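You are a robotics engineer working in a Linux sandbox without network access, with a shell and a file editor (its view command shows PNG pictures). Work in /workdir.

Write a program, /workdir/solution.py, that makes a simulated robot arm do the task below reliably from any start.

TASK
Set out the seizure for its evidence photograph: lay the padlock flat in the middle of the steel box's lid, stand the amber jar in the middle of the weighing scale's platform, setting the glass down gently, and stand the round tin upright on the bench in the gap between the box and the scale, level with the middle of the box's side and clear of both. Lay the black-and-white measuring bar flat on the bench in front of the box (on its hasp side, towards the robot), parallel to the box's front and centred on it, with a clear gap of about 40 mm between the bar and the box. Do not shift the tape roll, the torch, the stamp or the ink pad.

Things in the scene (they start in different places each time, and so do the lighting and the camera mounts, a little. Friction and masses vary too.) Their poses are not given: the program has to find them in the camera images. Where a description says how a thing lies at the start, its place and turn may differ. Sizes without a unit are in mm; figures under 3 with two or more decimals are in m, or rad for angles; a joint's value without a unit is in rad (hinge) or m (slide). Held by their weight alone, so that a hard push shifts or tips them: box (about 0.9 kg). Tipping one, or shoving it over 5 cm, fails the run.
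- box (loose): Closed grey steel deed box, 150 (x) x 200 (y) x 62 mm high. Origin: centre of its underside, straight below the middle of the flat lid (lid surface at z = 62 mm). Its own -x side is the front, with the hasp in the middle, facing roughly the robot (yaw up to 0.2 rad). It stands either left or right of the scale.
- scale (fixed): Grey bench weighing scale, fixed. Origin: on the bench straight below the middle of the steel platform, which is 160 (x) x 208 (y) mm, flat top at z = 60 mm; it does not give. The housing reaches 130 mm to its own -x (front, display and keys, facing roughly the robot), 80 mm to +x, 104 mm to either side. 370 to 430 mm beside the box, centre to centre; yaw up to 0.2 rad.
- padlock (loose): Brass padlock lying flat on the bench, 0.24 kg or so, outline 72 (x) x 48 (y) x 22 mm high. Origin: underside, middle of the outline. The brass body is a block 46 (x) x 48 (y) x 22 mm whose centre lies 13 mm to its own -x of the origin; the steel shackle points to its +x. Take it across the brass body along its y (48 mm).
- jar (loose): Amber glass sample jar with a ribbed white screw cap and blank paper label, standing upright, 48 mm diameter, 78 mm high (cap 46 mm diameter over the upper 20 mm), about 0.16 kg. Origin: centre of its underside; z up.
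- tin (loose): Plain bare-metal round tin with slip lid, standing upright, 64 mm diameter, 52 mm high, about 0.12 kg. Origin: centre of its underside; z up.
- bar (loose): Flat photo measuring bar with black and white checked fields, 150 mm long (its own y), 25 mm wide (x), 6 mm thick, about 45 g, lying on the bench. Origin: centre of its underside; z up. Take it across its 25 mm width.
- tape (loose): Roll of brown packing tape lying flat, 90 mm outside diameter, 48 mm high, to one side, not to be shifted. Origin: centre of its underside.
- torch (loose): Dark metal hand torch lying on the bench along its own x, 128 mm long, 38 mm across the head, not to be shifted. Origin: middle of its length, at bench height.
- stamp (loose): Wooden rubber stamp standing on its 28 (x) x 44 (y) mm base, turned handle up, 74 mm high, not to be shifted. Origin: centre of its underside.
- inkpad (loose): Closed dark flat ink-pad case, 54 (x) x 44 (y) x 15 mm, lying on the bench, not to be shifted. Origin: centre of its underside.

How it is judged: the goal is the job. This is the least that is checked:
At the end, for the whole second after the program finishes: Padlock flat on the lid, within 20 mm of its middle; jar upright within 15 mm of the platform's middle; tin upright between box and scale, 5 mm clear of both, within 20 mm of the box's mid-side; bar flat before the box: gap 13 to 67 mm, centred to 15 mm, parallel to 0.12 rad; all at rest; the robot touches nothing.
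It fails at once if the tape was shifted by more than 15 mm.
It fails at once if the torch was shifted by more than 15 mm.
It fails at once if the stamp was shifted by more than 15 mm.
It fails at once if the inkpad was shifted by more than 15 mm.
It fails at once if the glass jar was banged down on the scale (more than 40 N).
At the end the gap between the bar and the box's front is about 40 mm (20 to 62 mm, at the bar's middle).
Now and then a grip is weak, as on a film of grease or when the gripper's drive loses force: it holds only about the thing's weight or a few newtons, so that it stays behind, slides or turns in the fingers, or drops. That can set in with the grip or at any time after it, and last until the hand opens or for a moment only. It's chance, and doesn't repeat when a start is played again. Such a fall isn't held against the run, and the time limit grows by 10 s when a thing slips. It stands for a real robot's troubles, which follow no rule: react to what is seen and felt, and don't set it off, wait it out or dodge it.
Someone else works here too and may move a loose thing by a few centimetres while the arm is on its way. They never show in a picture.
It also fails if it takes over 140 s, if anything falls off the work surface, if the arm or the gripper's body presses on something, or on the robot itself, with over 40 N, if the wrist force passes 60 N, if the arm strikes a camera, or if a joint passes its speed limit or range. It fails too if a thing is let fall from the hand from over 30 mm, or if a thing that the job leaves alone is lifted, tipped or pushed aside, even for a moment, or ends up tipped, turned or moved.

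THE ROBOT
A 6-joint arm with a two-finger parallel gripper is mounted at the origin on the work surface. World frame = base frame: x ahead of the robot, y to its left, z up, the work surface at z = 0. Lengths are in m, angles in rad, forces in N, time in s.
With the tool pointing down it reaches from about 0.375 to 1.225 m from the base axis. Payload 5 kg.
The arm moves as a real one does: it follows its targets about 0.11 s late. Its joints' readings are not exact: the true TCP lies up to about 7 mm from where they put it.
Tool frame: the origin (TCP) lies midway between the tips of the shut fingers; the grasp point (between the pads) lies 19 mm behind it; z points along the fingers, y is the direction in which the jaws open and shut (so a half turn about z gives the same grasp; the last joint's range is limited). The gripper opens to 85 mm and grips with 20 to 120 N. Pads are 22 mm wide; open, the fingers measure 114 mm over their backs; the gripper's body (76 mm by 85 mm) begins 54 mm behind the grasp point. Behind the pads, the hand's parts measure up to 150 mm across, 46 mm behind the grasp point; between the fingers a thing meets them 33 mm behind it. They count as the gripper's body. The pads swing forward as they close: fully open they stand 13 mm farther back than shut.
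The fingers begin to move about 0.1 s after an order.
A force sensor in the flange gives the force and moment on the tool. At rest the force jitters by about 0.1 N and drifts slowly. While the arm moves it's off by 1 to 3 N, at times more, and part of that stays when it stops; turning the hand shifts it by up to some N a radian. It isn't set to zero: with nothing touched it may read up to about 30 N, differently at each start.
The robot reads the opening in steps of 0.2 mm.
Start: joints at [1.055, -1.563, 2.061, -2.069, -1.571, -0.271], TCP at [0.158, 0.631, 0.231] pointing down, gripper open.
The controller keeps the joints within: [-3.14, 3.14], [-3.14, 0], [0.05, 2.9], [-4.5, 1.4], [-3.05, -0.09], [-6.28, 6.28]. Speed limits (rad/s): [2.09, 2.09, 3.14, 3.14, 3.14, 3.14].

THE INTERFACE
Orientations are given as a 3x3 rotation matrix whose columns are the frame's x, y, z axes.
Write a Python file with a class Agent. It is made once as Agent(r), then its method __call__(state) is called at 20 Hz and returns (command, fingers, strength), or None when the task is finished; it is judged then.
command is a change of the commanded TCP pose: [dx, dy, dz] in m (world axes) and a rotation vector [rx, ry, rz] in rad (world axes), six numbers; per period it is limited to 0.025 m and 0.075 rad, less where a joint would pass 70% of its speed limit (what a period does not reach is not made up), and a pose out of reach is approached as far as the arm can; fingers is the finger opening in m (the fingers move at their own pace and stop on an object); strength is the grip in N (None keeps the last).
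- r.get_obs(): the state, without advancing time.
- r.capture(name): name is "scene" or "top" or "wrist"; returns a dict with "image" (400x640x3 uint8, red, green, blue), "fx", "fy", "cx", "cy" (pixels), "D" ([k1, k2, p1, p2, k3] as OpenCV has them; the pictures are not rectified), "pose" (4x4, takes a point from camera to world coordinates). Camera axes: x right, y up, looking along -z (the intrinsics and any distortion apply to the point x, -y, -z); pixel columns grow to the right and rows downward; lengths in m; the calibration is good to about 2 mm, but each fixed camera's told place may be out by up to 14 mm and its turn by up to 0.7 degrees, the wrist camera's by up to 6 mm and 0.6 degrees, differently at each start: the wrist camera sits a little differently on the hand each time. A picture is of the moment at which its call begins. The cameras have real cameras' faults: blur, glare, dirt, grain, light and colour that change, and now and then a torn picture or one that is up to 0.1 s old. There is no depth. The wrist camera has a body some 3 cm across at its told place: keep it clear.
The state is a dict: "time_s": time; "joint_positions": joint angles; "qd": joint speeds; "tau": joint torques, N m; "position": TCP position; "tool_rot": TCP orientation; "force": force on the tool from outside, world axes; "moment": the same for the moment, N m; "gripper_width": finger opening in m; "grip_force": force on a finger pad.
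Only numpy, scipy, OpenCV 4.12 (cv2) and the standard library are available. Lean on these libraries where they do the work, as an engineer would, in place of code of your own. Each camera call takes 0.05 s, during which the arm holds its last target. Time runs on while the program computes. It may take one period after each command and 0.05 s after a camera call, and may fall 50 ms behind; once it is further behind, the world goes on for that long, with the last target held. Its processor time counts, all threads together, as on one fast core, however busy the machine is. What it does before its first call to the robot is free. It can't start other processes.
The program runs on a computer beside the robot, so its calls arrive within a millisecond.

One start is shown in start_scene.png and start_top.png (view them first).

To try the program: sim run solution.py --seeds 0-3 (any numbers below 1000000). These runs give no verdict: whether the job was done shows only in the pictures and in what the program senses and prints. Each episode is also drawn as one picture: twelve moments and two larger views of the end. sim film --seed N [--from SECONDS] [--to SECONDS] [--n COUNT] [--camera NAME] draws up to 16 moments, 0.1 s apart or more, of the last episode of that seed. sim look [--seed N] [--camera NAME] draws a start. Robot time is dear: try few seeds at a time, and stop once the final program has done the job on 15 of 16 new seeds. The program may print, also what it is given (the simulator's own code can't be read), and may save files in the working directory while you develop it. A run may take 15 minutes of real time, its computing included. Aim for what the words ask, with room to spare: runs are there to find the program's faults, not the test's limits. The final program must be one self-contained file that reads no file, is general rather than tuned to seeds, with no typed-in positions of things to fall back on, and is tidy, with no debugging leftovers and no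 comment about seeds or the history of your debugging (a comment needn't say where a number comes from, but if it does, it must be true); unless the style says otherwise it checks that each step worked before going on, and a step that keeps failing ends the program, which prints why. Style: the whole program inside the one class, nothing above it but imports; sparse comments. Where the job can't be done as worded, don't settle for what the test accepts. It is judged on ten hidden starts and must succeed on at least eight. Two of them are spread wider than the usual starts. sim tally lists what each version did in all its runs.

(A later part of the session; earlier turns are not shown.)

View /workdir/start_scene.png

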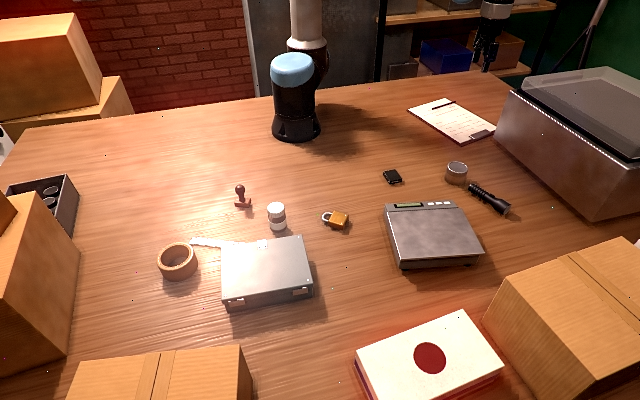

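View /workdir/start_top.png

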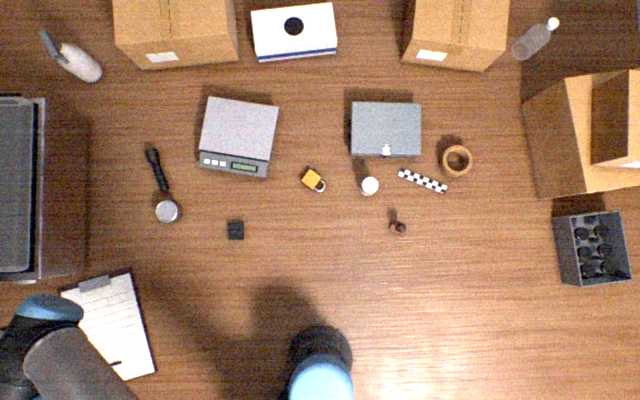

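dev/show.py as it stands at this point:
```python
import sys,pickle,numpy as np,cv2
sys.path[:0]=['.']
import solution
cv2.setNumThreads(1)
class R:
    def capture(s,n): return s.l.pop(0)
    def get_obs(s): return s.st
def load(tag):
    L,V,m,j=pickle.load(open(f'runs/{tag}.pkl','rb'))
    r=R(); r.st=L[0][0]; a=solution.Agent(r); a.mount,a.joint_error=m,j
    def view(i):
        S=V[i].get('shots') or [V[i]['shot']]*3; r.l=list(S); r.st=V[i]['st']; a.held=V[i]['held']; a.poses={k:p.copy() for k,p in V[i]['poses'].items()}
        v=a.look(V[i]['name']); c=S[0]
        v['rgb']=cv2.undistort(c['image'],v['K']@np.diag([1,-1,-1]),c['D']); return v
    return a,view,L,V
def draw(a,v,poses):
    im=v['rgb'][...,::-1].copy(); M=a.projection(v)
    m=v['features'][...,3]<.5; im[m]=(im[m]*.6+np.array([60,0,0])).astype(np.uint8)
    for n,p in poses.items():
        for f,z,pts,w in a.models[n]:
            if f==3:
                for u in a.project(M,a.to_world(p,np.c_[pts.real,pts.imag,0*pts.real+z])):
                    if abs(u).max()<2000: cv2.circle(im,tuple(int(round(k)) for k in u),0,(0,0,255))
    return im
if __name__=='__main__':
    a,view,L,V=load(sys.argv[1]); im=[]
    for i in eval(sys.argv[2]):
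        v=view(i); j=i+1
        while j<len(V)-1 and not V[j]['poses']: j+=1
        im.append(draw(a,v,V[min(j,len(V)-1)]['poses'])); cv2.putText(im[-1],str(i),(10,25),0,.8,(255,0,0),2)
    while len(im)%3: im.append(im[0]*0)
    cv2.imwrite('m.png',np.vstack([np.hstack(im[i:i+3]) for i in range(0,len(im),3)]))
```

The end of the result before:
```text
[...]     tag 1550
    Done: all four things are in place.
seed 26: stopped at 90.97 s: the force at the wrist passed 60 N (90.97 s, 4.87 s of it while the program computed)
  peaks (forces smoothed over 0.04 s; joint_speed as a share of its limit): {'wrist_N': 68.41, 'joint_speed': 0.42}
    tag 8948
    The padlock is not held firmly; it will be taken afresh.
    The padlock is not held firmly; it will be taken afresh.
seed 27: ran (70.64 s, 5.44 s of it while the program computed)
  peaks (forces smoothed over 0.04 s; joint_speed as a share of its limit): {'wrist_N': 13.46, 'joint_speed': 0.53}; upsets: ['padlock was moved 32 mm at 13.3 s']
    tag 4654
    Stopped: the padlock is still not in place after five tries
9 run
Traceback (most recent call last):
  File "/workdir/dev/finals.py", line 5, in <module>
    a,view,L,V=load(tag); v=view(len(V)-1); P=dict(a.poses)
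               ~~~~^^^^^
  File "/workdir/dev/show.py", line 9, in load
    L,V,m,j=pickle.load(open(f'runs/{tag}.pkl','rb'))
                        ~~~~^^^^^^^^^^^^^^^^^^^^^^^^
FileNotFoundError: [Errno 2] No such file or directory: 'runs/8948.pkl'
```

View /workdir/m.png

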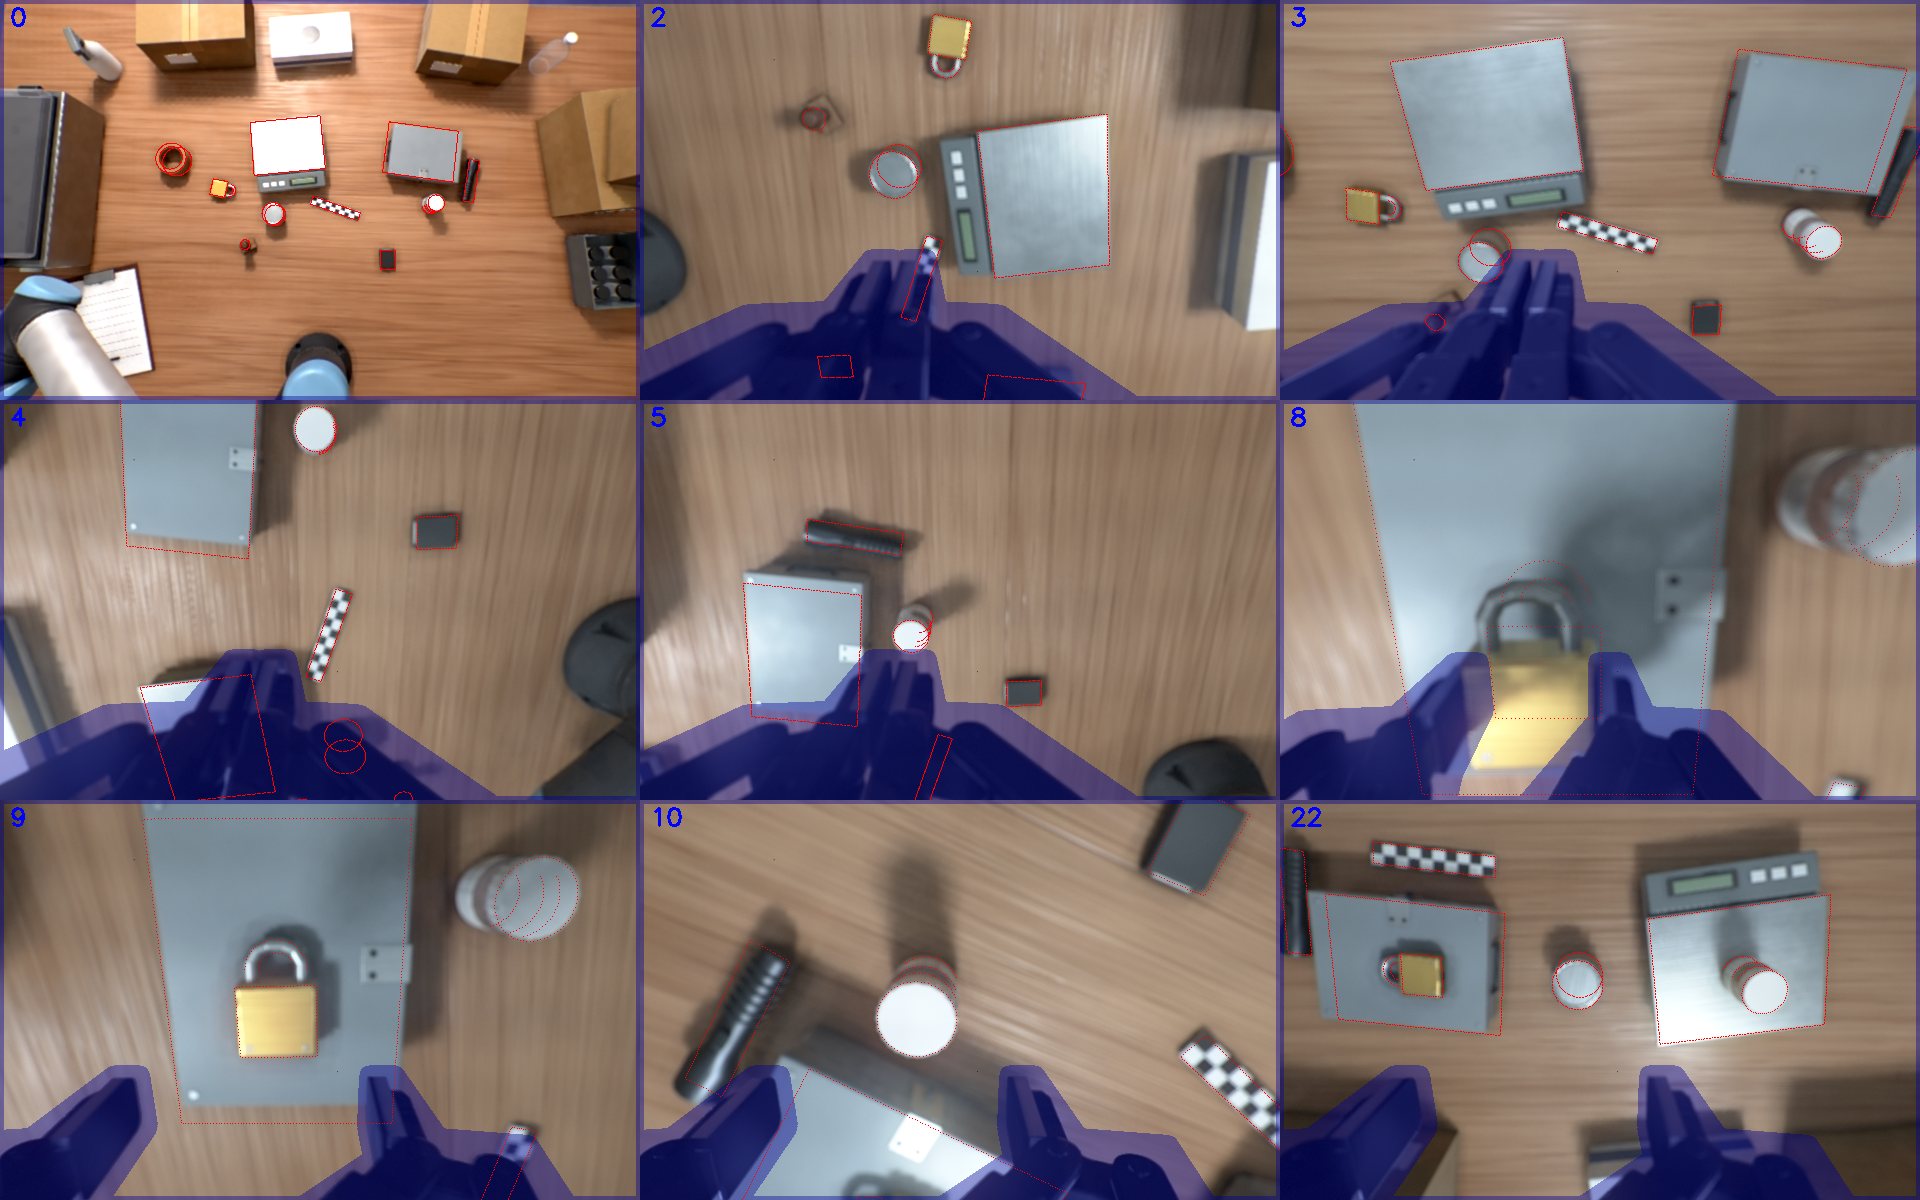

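```bash
cd /workdir; cat runs/17679.txt | tail -n +7; tail -n +18 runs/4654.txt | grep -v "touch False" | head -90; python3 dev/show.py 17679 '[3,7,8]'; cp m.png m2.png; python3 dev/show.py 4654 'range(7,16)'
```

View /workdir/m2.png

View /workdir/m.png

```bash
cd /workdir; ls -t pics | head -12; sim film --seed 26 --from 16 --to 91 --n 16 --camera wrist
```

```text
9.35 look 6 [ 0.44   -0.44    0.41   -1.5708  0.      0.    ]
9.35    find scale 0.943 [0.645  0.1215 0.     0.1992] d [ 15.  121.5]
9.35    find box 0.7531 [ 0.6525 -0.2925  0.      0.    ] d [  22.5 -292.5]
9.35    find bar 0.6641 [ 0.421  -0.377   0.     -1.2544] d [ -19. -377.]
9.35    find padlock 1.0278 [ 0.436 -0.2    0.     2.232] d [  -4. -200.]
9.35    find torch 0.677 [0.545 0.473 0.    0.324] d [105. 473.]
9.35    find tape 0.8266 [ 0.572 -0.474  0.     0.   ] d [ 132. -474.]
9.35    find jar 0.9186 [0.392 0.194 0.    0.26 ] d [-48. 194.]
9.35    find tin 0.9988 [0.363 0.286 0.    0.   ] d [-77. 286.]
9.35    find inkpad 0.7098 [0.296  0.178  0.     0.1352] d [-144.  178.]
9.35    find stamp 0.8258 [ 0.358 -0.19   0.     0.   ] d [ -82. -190.]
9.35 missing [] [ 0.8413  1.8246 -0.1908  1.1706 -1.9891 -1.2146] [ 0.      0.6233  0.7153  0.6585 -0.1544  0.    ]
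9.35    grasp padlock 0.0106 [ 0.4423 -0.2088  0.009  -0.9096  0.      0.    ] 0.07
9.35    grasp jar 0.0389 [ 0.3923  0.1955  0.037  -1.5708  0.      0.    ] 0.07
9.35    grasp tin 0.0331 [ 0.3632  0.2873  0.018  -1.5708  0.      0.    ] 0.085
9.35    grasp bar 0.0808 [ 0.4203 -0.3771  0.003  -2.8252  0.      0.    ] 0.047
9.35 PICK padlock
9.35    grasp padlock 0.0106 [ 0.4423 -0.2088  0.009  -0.9096  0.      0.    ] 0.07
14.35 look 7 [ 0.4423 -0.2088  0.11   -0.9096  0.      0.    ]
14.35    find padlock 1.0156 [ 0.4152 -0.1859  0.      2.232 ] d [-21.  15.]
14.35    grasp padlock -0.0007 [ 0.4213 -0.1938  0.005  -0.9096  0.      0.    ] 0.058
15.30 look 8 [ 0.4213 -0.1938  0.077  -0.9096  0.      0.    ]
15.30    find padlock 1.0116 [ 0.4152 -0.1859  0.      2.2   ] d [0. 0.]
15.30    grasp padlock -0.0021 [ 0.421  -0.194   0.005  -0.9416  0.      0.    ] 0.058
15.30 END padlock [-0.2393  0.1084 -0.062   2.2   ]
15.30 END jar [-0.2545  0.0743 -0.06   -0.0992]
15.30 END tin [-0.2913  0.3775  0.      0.    ]
15.30 END bar [-0.1067 -0.0828  0.     -1.2544]
9.35 missing [] [-0.3213 -0.997   2.6695 -3.9613  9.1352  1.8502] [0.     0.5837 1.1376 1.4722 0.0533 0.    ]
9.35    grasp padlock 0.0332 [ 0.5304 -0.2133  0.005  -3.1416  0.      0.    ] 0.07
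9.35    grasp jar 0.0606 [ 0.434   0.3099  0.037  -1.5708  0.      0.    ] 0.07
9.35    grasp tin 0.0274 [ 0.4383  0.1461  0.018  -1.5708  0.      0.    ] 0.085
9.35    grasp bar 0.0185 [ 0.4675 -0.4368  0.003  -1.7852  0.      0.    ] 0.047
9.35 PICK padlock
9.35    grasp padlock 0.0332 [ 0.5304 -0.2133  0.005  -3.1416  0.      0.    ] 0.07
14.20 look 7 [ 0.5304 -0.2133  0.11   -3.1416  0.      0.    ]
14.20    find padlock 1.2556 [ 0.5124 -0.1943  0.      0.    ] d [-28.  19.]
14.20    grasp padlock 0.0605 [ 0.5024 -0.1943  0.005  -3.1416  0.      0.    ] 0.07
15.35 look 8 [ 0.5024 -0.1943  0.042  -3.1416  0.      0.    ]
15.35    find padlock 1.1485 [ 0.5134 -0.1943  0.      0.    ] d [1. 0.]
15.35    grasp padlock 0.0596 [ 0.5034 -0.1943  0.005  -3.1416  0.      0.    ] 0.07
18.90 picked padlock [-0.01    0.     -0.005   3.1416] 0.047 46.7834
18.90    release padlock [ 0.6765 -0.1737  0.067  -3.2112  0.      0.    ] 0.068
21.25 look 9 [ 0.6765 -0.1737  0.097  -3.2112  0.      0.    ]
21.25    find box 0.5582 [ 0.6835 -0.1714  0.     -0.06  ] d [-3.  3.]
24.16 descend 0.059 0.005 touch True 0.0687
25.61 look 10 [ 0.6765 -0.1737  0.164  -3.2112  0.      0.    ]
25.61    find box 0.7573 [ 0.685  -0.1729  0.     -0.06  ] d [-1.5  1.5]
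25.61    find padlock -9.0 [ 0.5605 -0.3004  0.     -3.2   ] d [-126. -126.]
25.61    find padlock 1.0466 [ 0.6595 -0.1724  0.062  -3.2   ] d [-27.   2.]
25.61    grasp padlock 1.0 [ 0.6694 -0.173   0.067  -3.2     0.      0.    ] 0.07
25.61    grasp jar 0.0722 [ 0.434   0.3099  0.037  -3.2112  0.      0.    ] 0.07
25.61    grasp tin 0.0636 [ 0.4383  0.1461  0.018  -3.2112  0.      0.    ] 0.085
25.61    grasp bar 0.0185 [ 0.4675 -0.4368  0.003  -1.7852  0.      0.    ] 0.047
25.61 PICK padlock
25.61    grasp padlock 1.0 [ 0.6694 -0.173   0.067  -3.2     0.      0.    ] 0.07
26.27 look 11 [ 0.6694 -0.173   0.154  -3.2     0.      0.    ]
26.27    find padlock -9.0 [ 0.5335 -0.2984  0.     -3.2   ] d [-126. -126.]
26.27    find padlock 1.0886 [ 0.6865 -0.1734  0.062  -0.064 ] d [27. -1.]
26.27    find box 0.6557 [ 0.6865 -0.1729  0.     -0.0504] d [0.  1.5]
26.27    grasp padlock 1.0 [ 0.6765 -0.1728  0.067  -3.2056  0.      0.    ] 0.07
27.31 look 12 [ 0.6765 -0.1728  0.104  -3.2056  0.      0.    ]
27.31    find padlock -9.0 [ 0.5605 -0.2994  0.     -3.2   ] d [-126. -126.]
27.31    find padlock 1.1129 [ 0.6865 -0.1734  0.062  -0.064 ] d [0. 0.]
27.31    grasp padlock 1.0 [ 0.6765 -0.1728  0.067  -3.2056  0.      0.    ] 0.07
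30.86 picked padlock [-0.01    0.     -0.005   3.1416] 0.047 49.2801
30.86    release padlock [ 0.6765 -0.1737  0.067  -3.2112  0.      0.    ] 0.068
31.86 look 13 [ 0.6765 -0.1737  0.097  -3.2112  0.      0.    ]
31.86    find box 0.5463 [ 0.6835 -0.1714  0.     -0.06  ] d [-3.  3.]
34.95 descend 0.059 0.005 touch True 0.0676
36.40 look 14 [ 0.6765 -0.1737  0.164  -3.2112  0.      0.    ]
36.40    find box 0.7564 [ 0.685  -0.1729  0.     -0.06  ] d [-1.5  1.5]
36.40    find padlock -9.0 [ 0.5605 -0.3004  0.     -3.2   ] d [-126. -126.]
36.40    find padlock 1.0467 [ 0.6595 -0.1724  0.062  -3.2   ] d [-27.   2.]
36.40    grasp padlock 1.0 [ 0.6694 -0.173   0.067  -3.2     0.      0.    ] 0.07
36.40    grasp jar 0.0722 [ 0.434   0.3099  0.037  -3.2112  0.      0.    ] 0.07
36.40    grasp tin 0.0636 [ 0.4383  0.1461  0.018  -3.2112  0.      0.    ] 0.085
36.40    grasp bar 0.0185 [ 0.4675 -0.4368  0.003  -1.7852  0.      0.    ] 0.047
36.40 PICK padlock
36.40    grasp padlock 1.0 [ 0.6694 -0.173   0.067  -3.2     0.      0.    ] 0.07
37.08 look 15 [ 0.6694 -0.173   0.154  -3.2     0.      0.    ]
37.08    find padlock -9.0 [ 0.5335 -0.2984  0.     -3.2   ] d [-126. -126.]
37.08    find padlock 1.094 [ 0.6865 -0.1734  0.062  -0.064 ] d [27. -1.]
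37.08    find box 0.6543 [ 0.6865 -0.1729  0.     -0.0504] d [0.  1.5]
37.08    grasp padlock 1.0 [ 0.6765 -0.1728  0.067  -3.2056  0.      0.    ] 0.07
38.16 look 16 [ 0.6765 -0.1728  0.104  -3.2056  0.      0.    ]
38.16    find padlock -9.0 [ 0.5605 -0.2994  0.     -3.2   ] d [-126. -126.]
38.16    find padlock 1.1142 [ 0.6865 -0.1734  0.062  -0.064 ] d [0. 0.]
38.16    grasp padlock 1.0 [ 0.6765 -0.1728  0.067  -3.2056  0.      0.    ] 0.07
41.72 picked padlock [-0.01    0.     -0.005   3.1416] 0.047 49.2191
41.72    release padlock [ 0.6765 -0.1737  0.067  -3.2112  0.      0.    ] 0.068
42.72 look 17 [ 0.6765 -0.1737  0.097  -3.2112  0.      0.    ]
42.72    find box 0.546 [ 0.6835 -0.1714  0.     -0.06  ] d [-3.  3.]
45.82 descend 0.059 0.005 touch True 0.0676
47.27 look 18 [ 0.6765 -0.1737  0.164  -3.2112  0.      0.    ]
47.27    find box 0.7588 [ 0.685  -0.1729  0.     -0.06  ] d [-1.5  1.5]
47.27    find padlock -9.0 [ 0.5605 -0.3004  0.     -3.2   ] d [-126. -126.]
47.27    find padlock 1.0558 [ 0.6595 -0.1724  0.062  -3.2   ] d [-27.   2.]
47.27    grasp padlock 1.0 [ 0.6694 -0.173   0.067  -3.2     0.      0.    ] 0.07
47.27    grasp jar 0.0722 [ 0.434   0.3099  0.037  -3.2112  0.      0.    ] 0.07
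47.27    grasp tin 0.0636 [ 0.4383  0.1461  0.018  -3.2112  0.      0.    ] 0.085
47.27    grasp bar 0.0185 [ 0.4675 -0.4368  0.003  -1.7852  0.      0.    ] 0.047
47.27 PICK padlock
47.27    grasp padlock 1.0 [ 0.6694 -0.173   0.067  -3.2     0.      0.    ] 0.07
47.92 look 19 [ 0.6694 -0.173   0.154  -3.2     0.      0.    ]
47.92    find padlock -9.0 [ 0.5335 -0.2984  0.     -3.2   ] d [-126. -126.]
47.92    find padlock 1.0931 [ 0.6855 -0.1734  0.062  -0.064 ] d [26. -1.]
47.92    find box 0.6526 [ 0.685  -0.1729  0.     -0.06  ] d [-1.5  1.5]
47.92    grasp padlock 1.0 [ 0.6755 -0.1728  0.067  -3.2056  0.      0.    ] 0.07
48.97 look 20 [ 0.6755 -0.1728  0.104  -3.2056  0.      0.    ]
48.97    find padlock -9.0 [ 0.5595 -0.2994  0.     -3.2   ] d [-126. -126.]
48.97    find padlock 1.1086 [ 0.6865 -0.1734  0.062  -0.064 ] d [1. 0.]
48.97    grasp padlock 1.0 [ 0.6765 -0.1728  0.067  -3.2056  0.      0.    ] 0.07
52.52 picked padlock [-0.01    0.     -0.005   3.1416] 0.047 49.3951
52.52    release padlock [ 0.6765 -0.1737  0.067  -3.2112  0.      0.    ] 0.068
53.52 look 21 [ 0.6765 -0.1737  0.097  -3.2112  0.      0.    ]
53.52    find box 0.5472 [ 0.6835 -0.1714  0.     -0.06  ] d [-3.  3.]
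56.62 descend 0.059 0.005 touch True 0.0676
```

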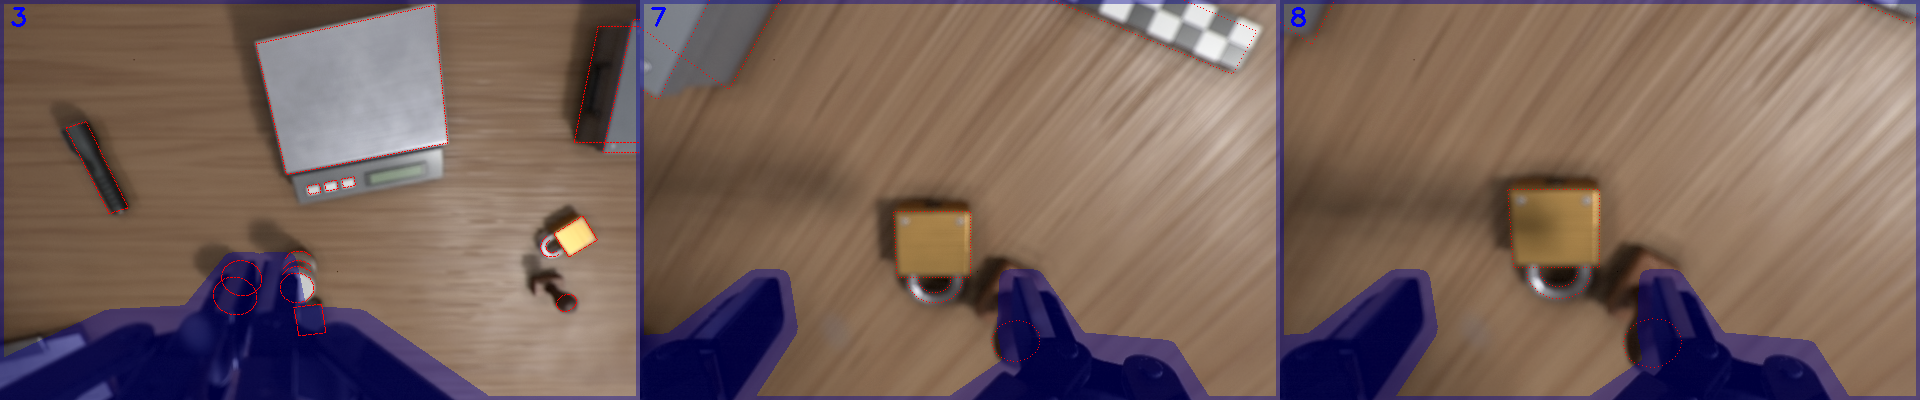

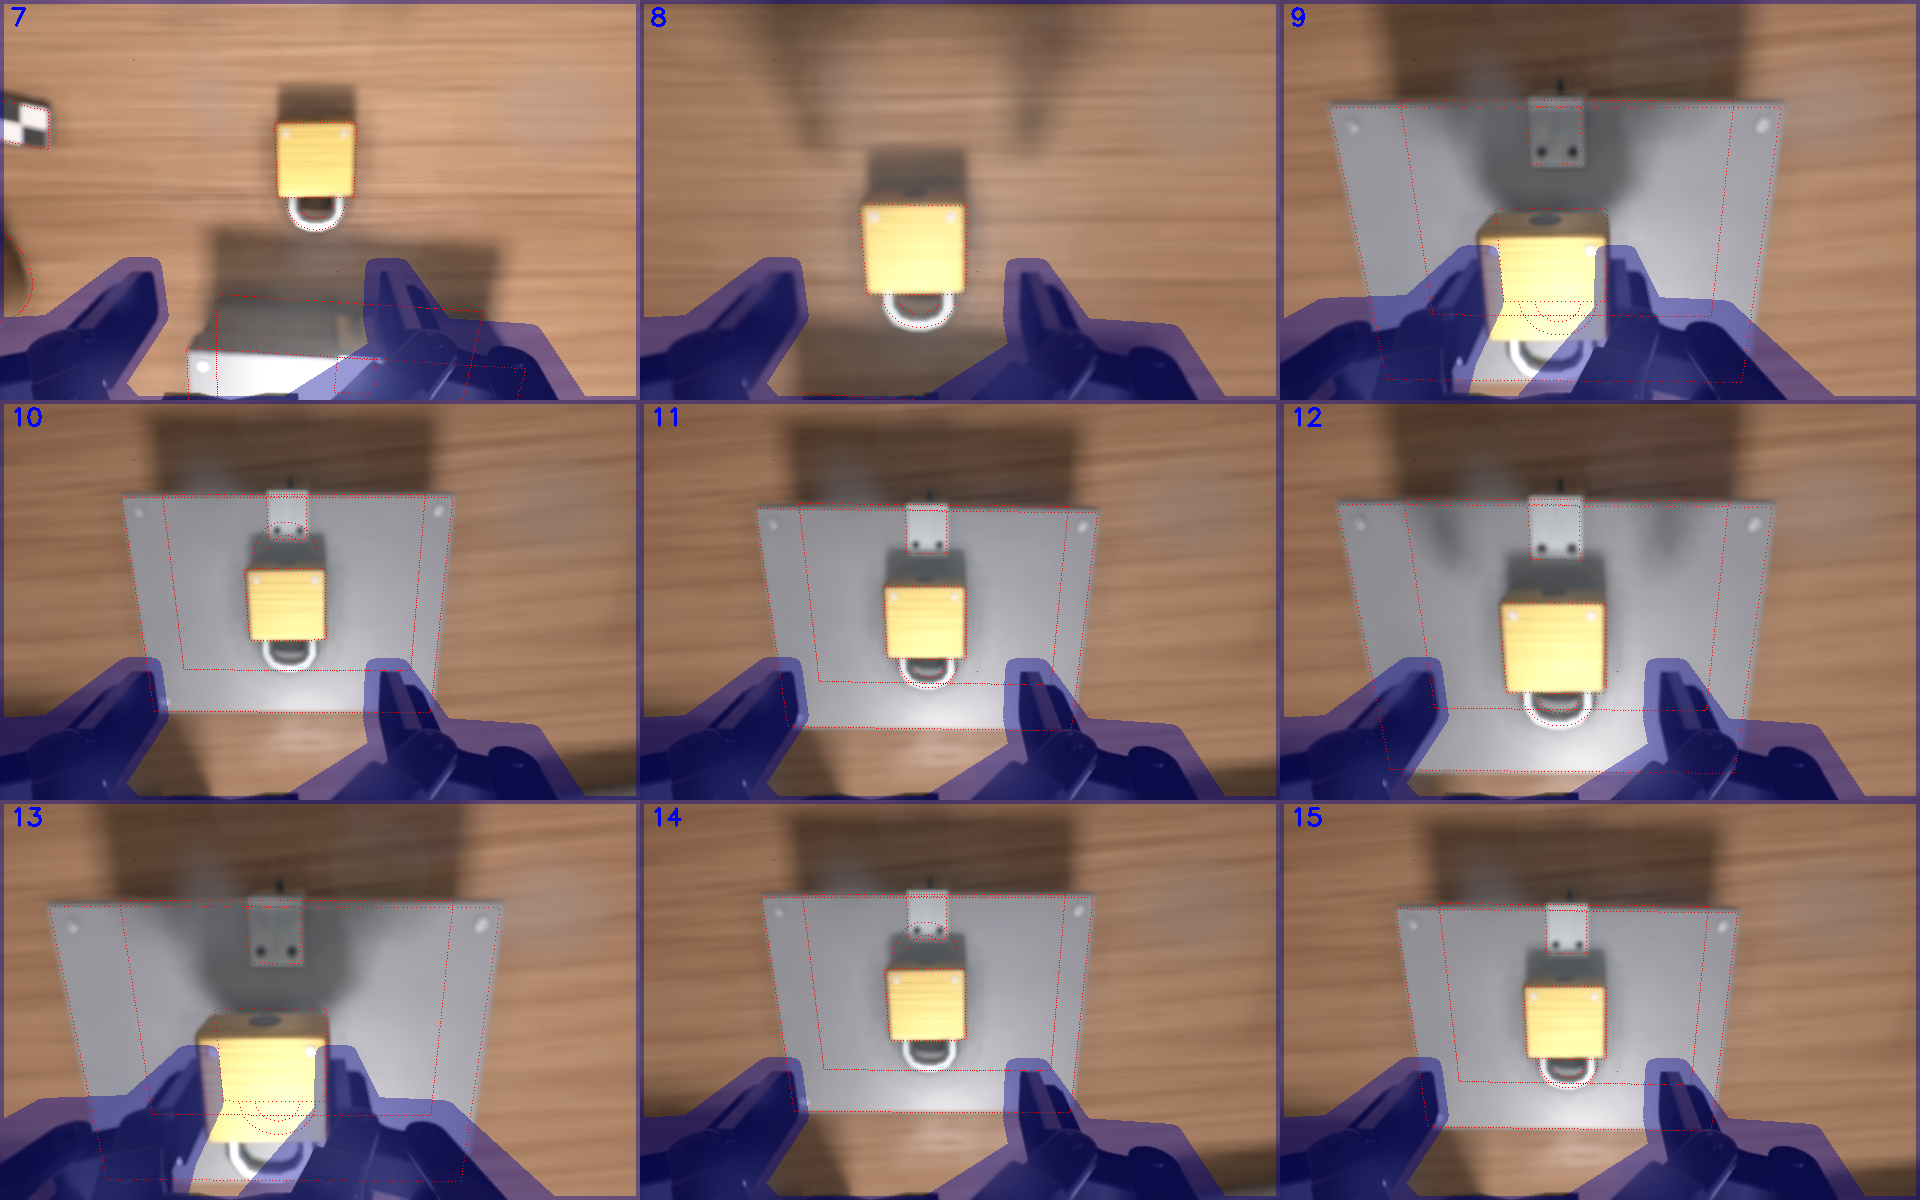

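```text
film_33_27.png
film_33_26.png
film_33_25.png
film_33_24.png
film_33_23.png
film_33_22.png
film_33_21.png
film_33_20.png
film_33_7.png
film_24_8.png
film_24_7.png
film_24_6.png
picture: /workdir/pics/part_0_26.png
```

View /workdir/pics/part_0_26.png

View /workdir/pics/film_33_26.png

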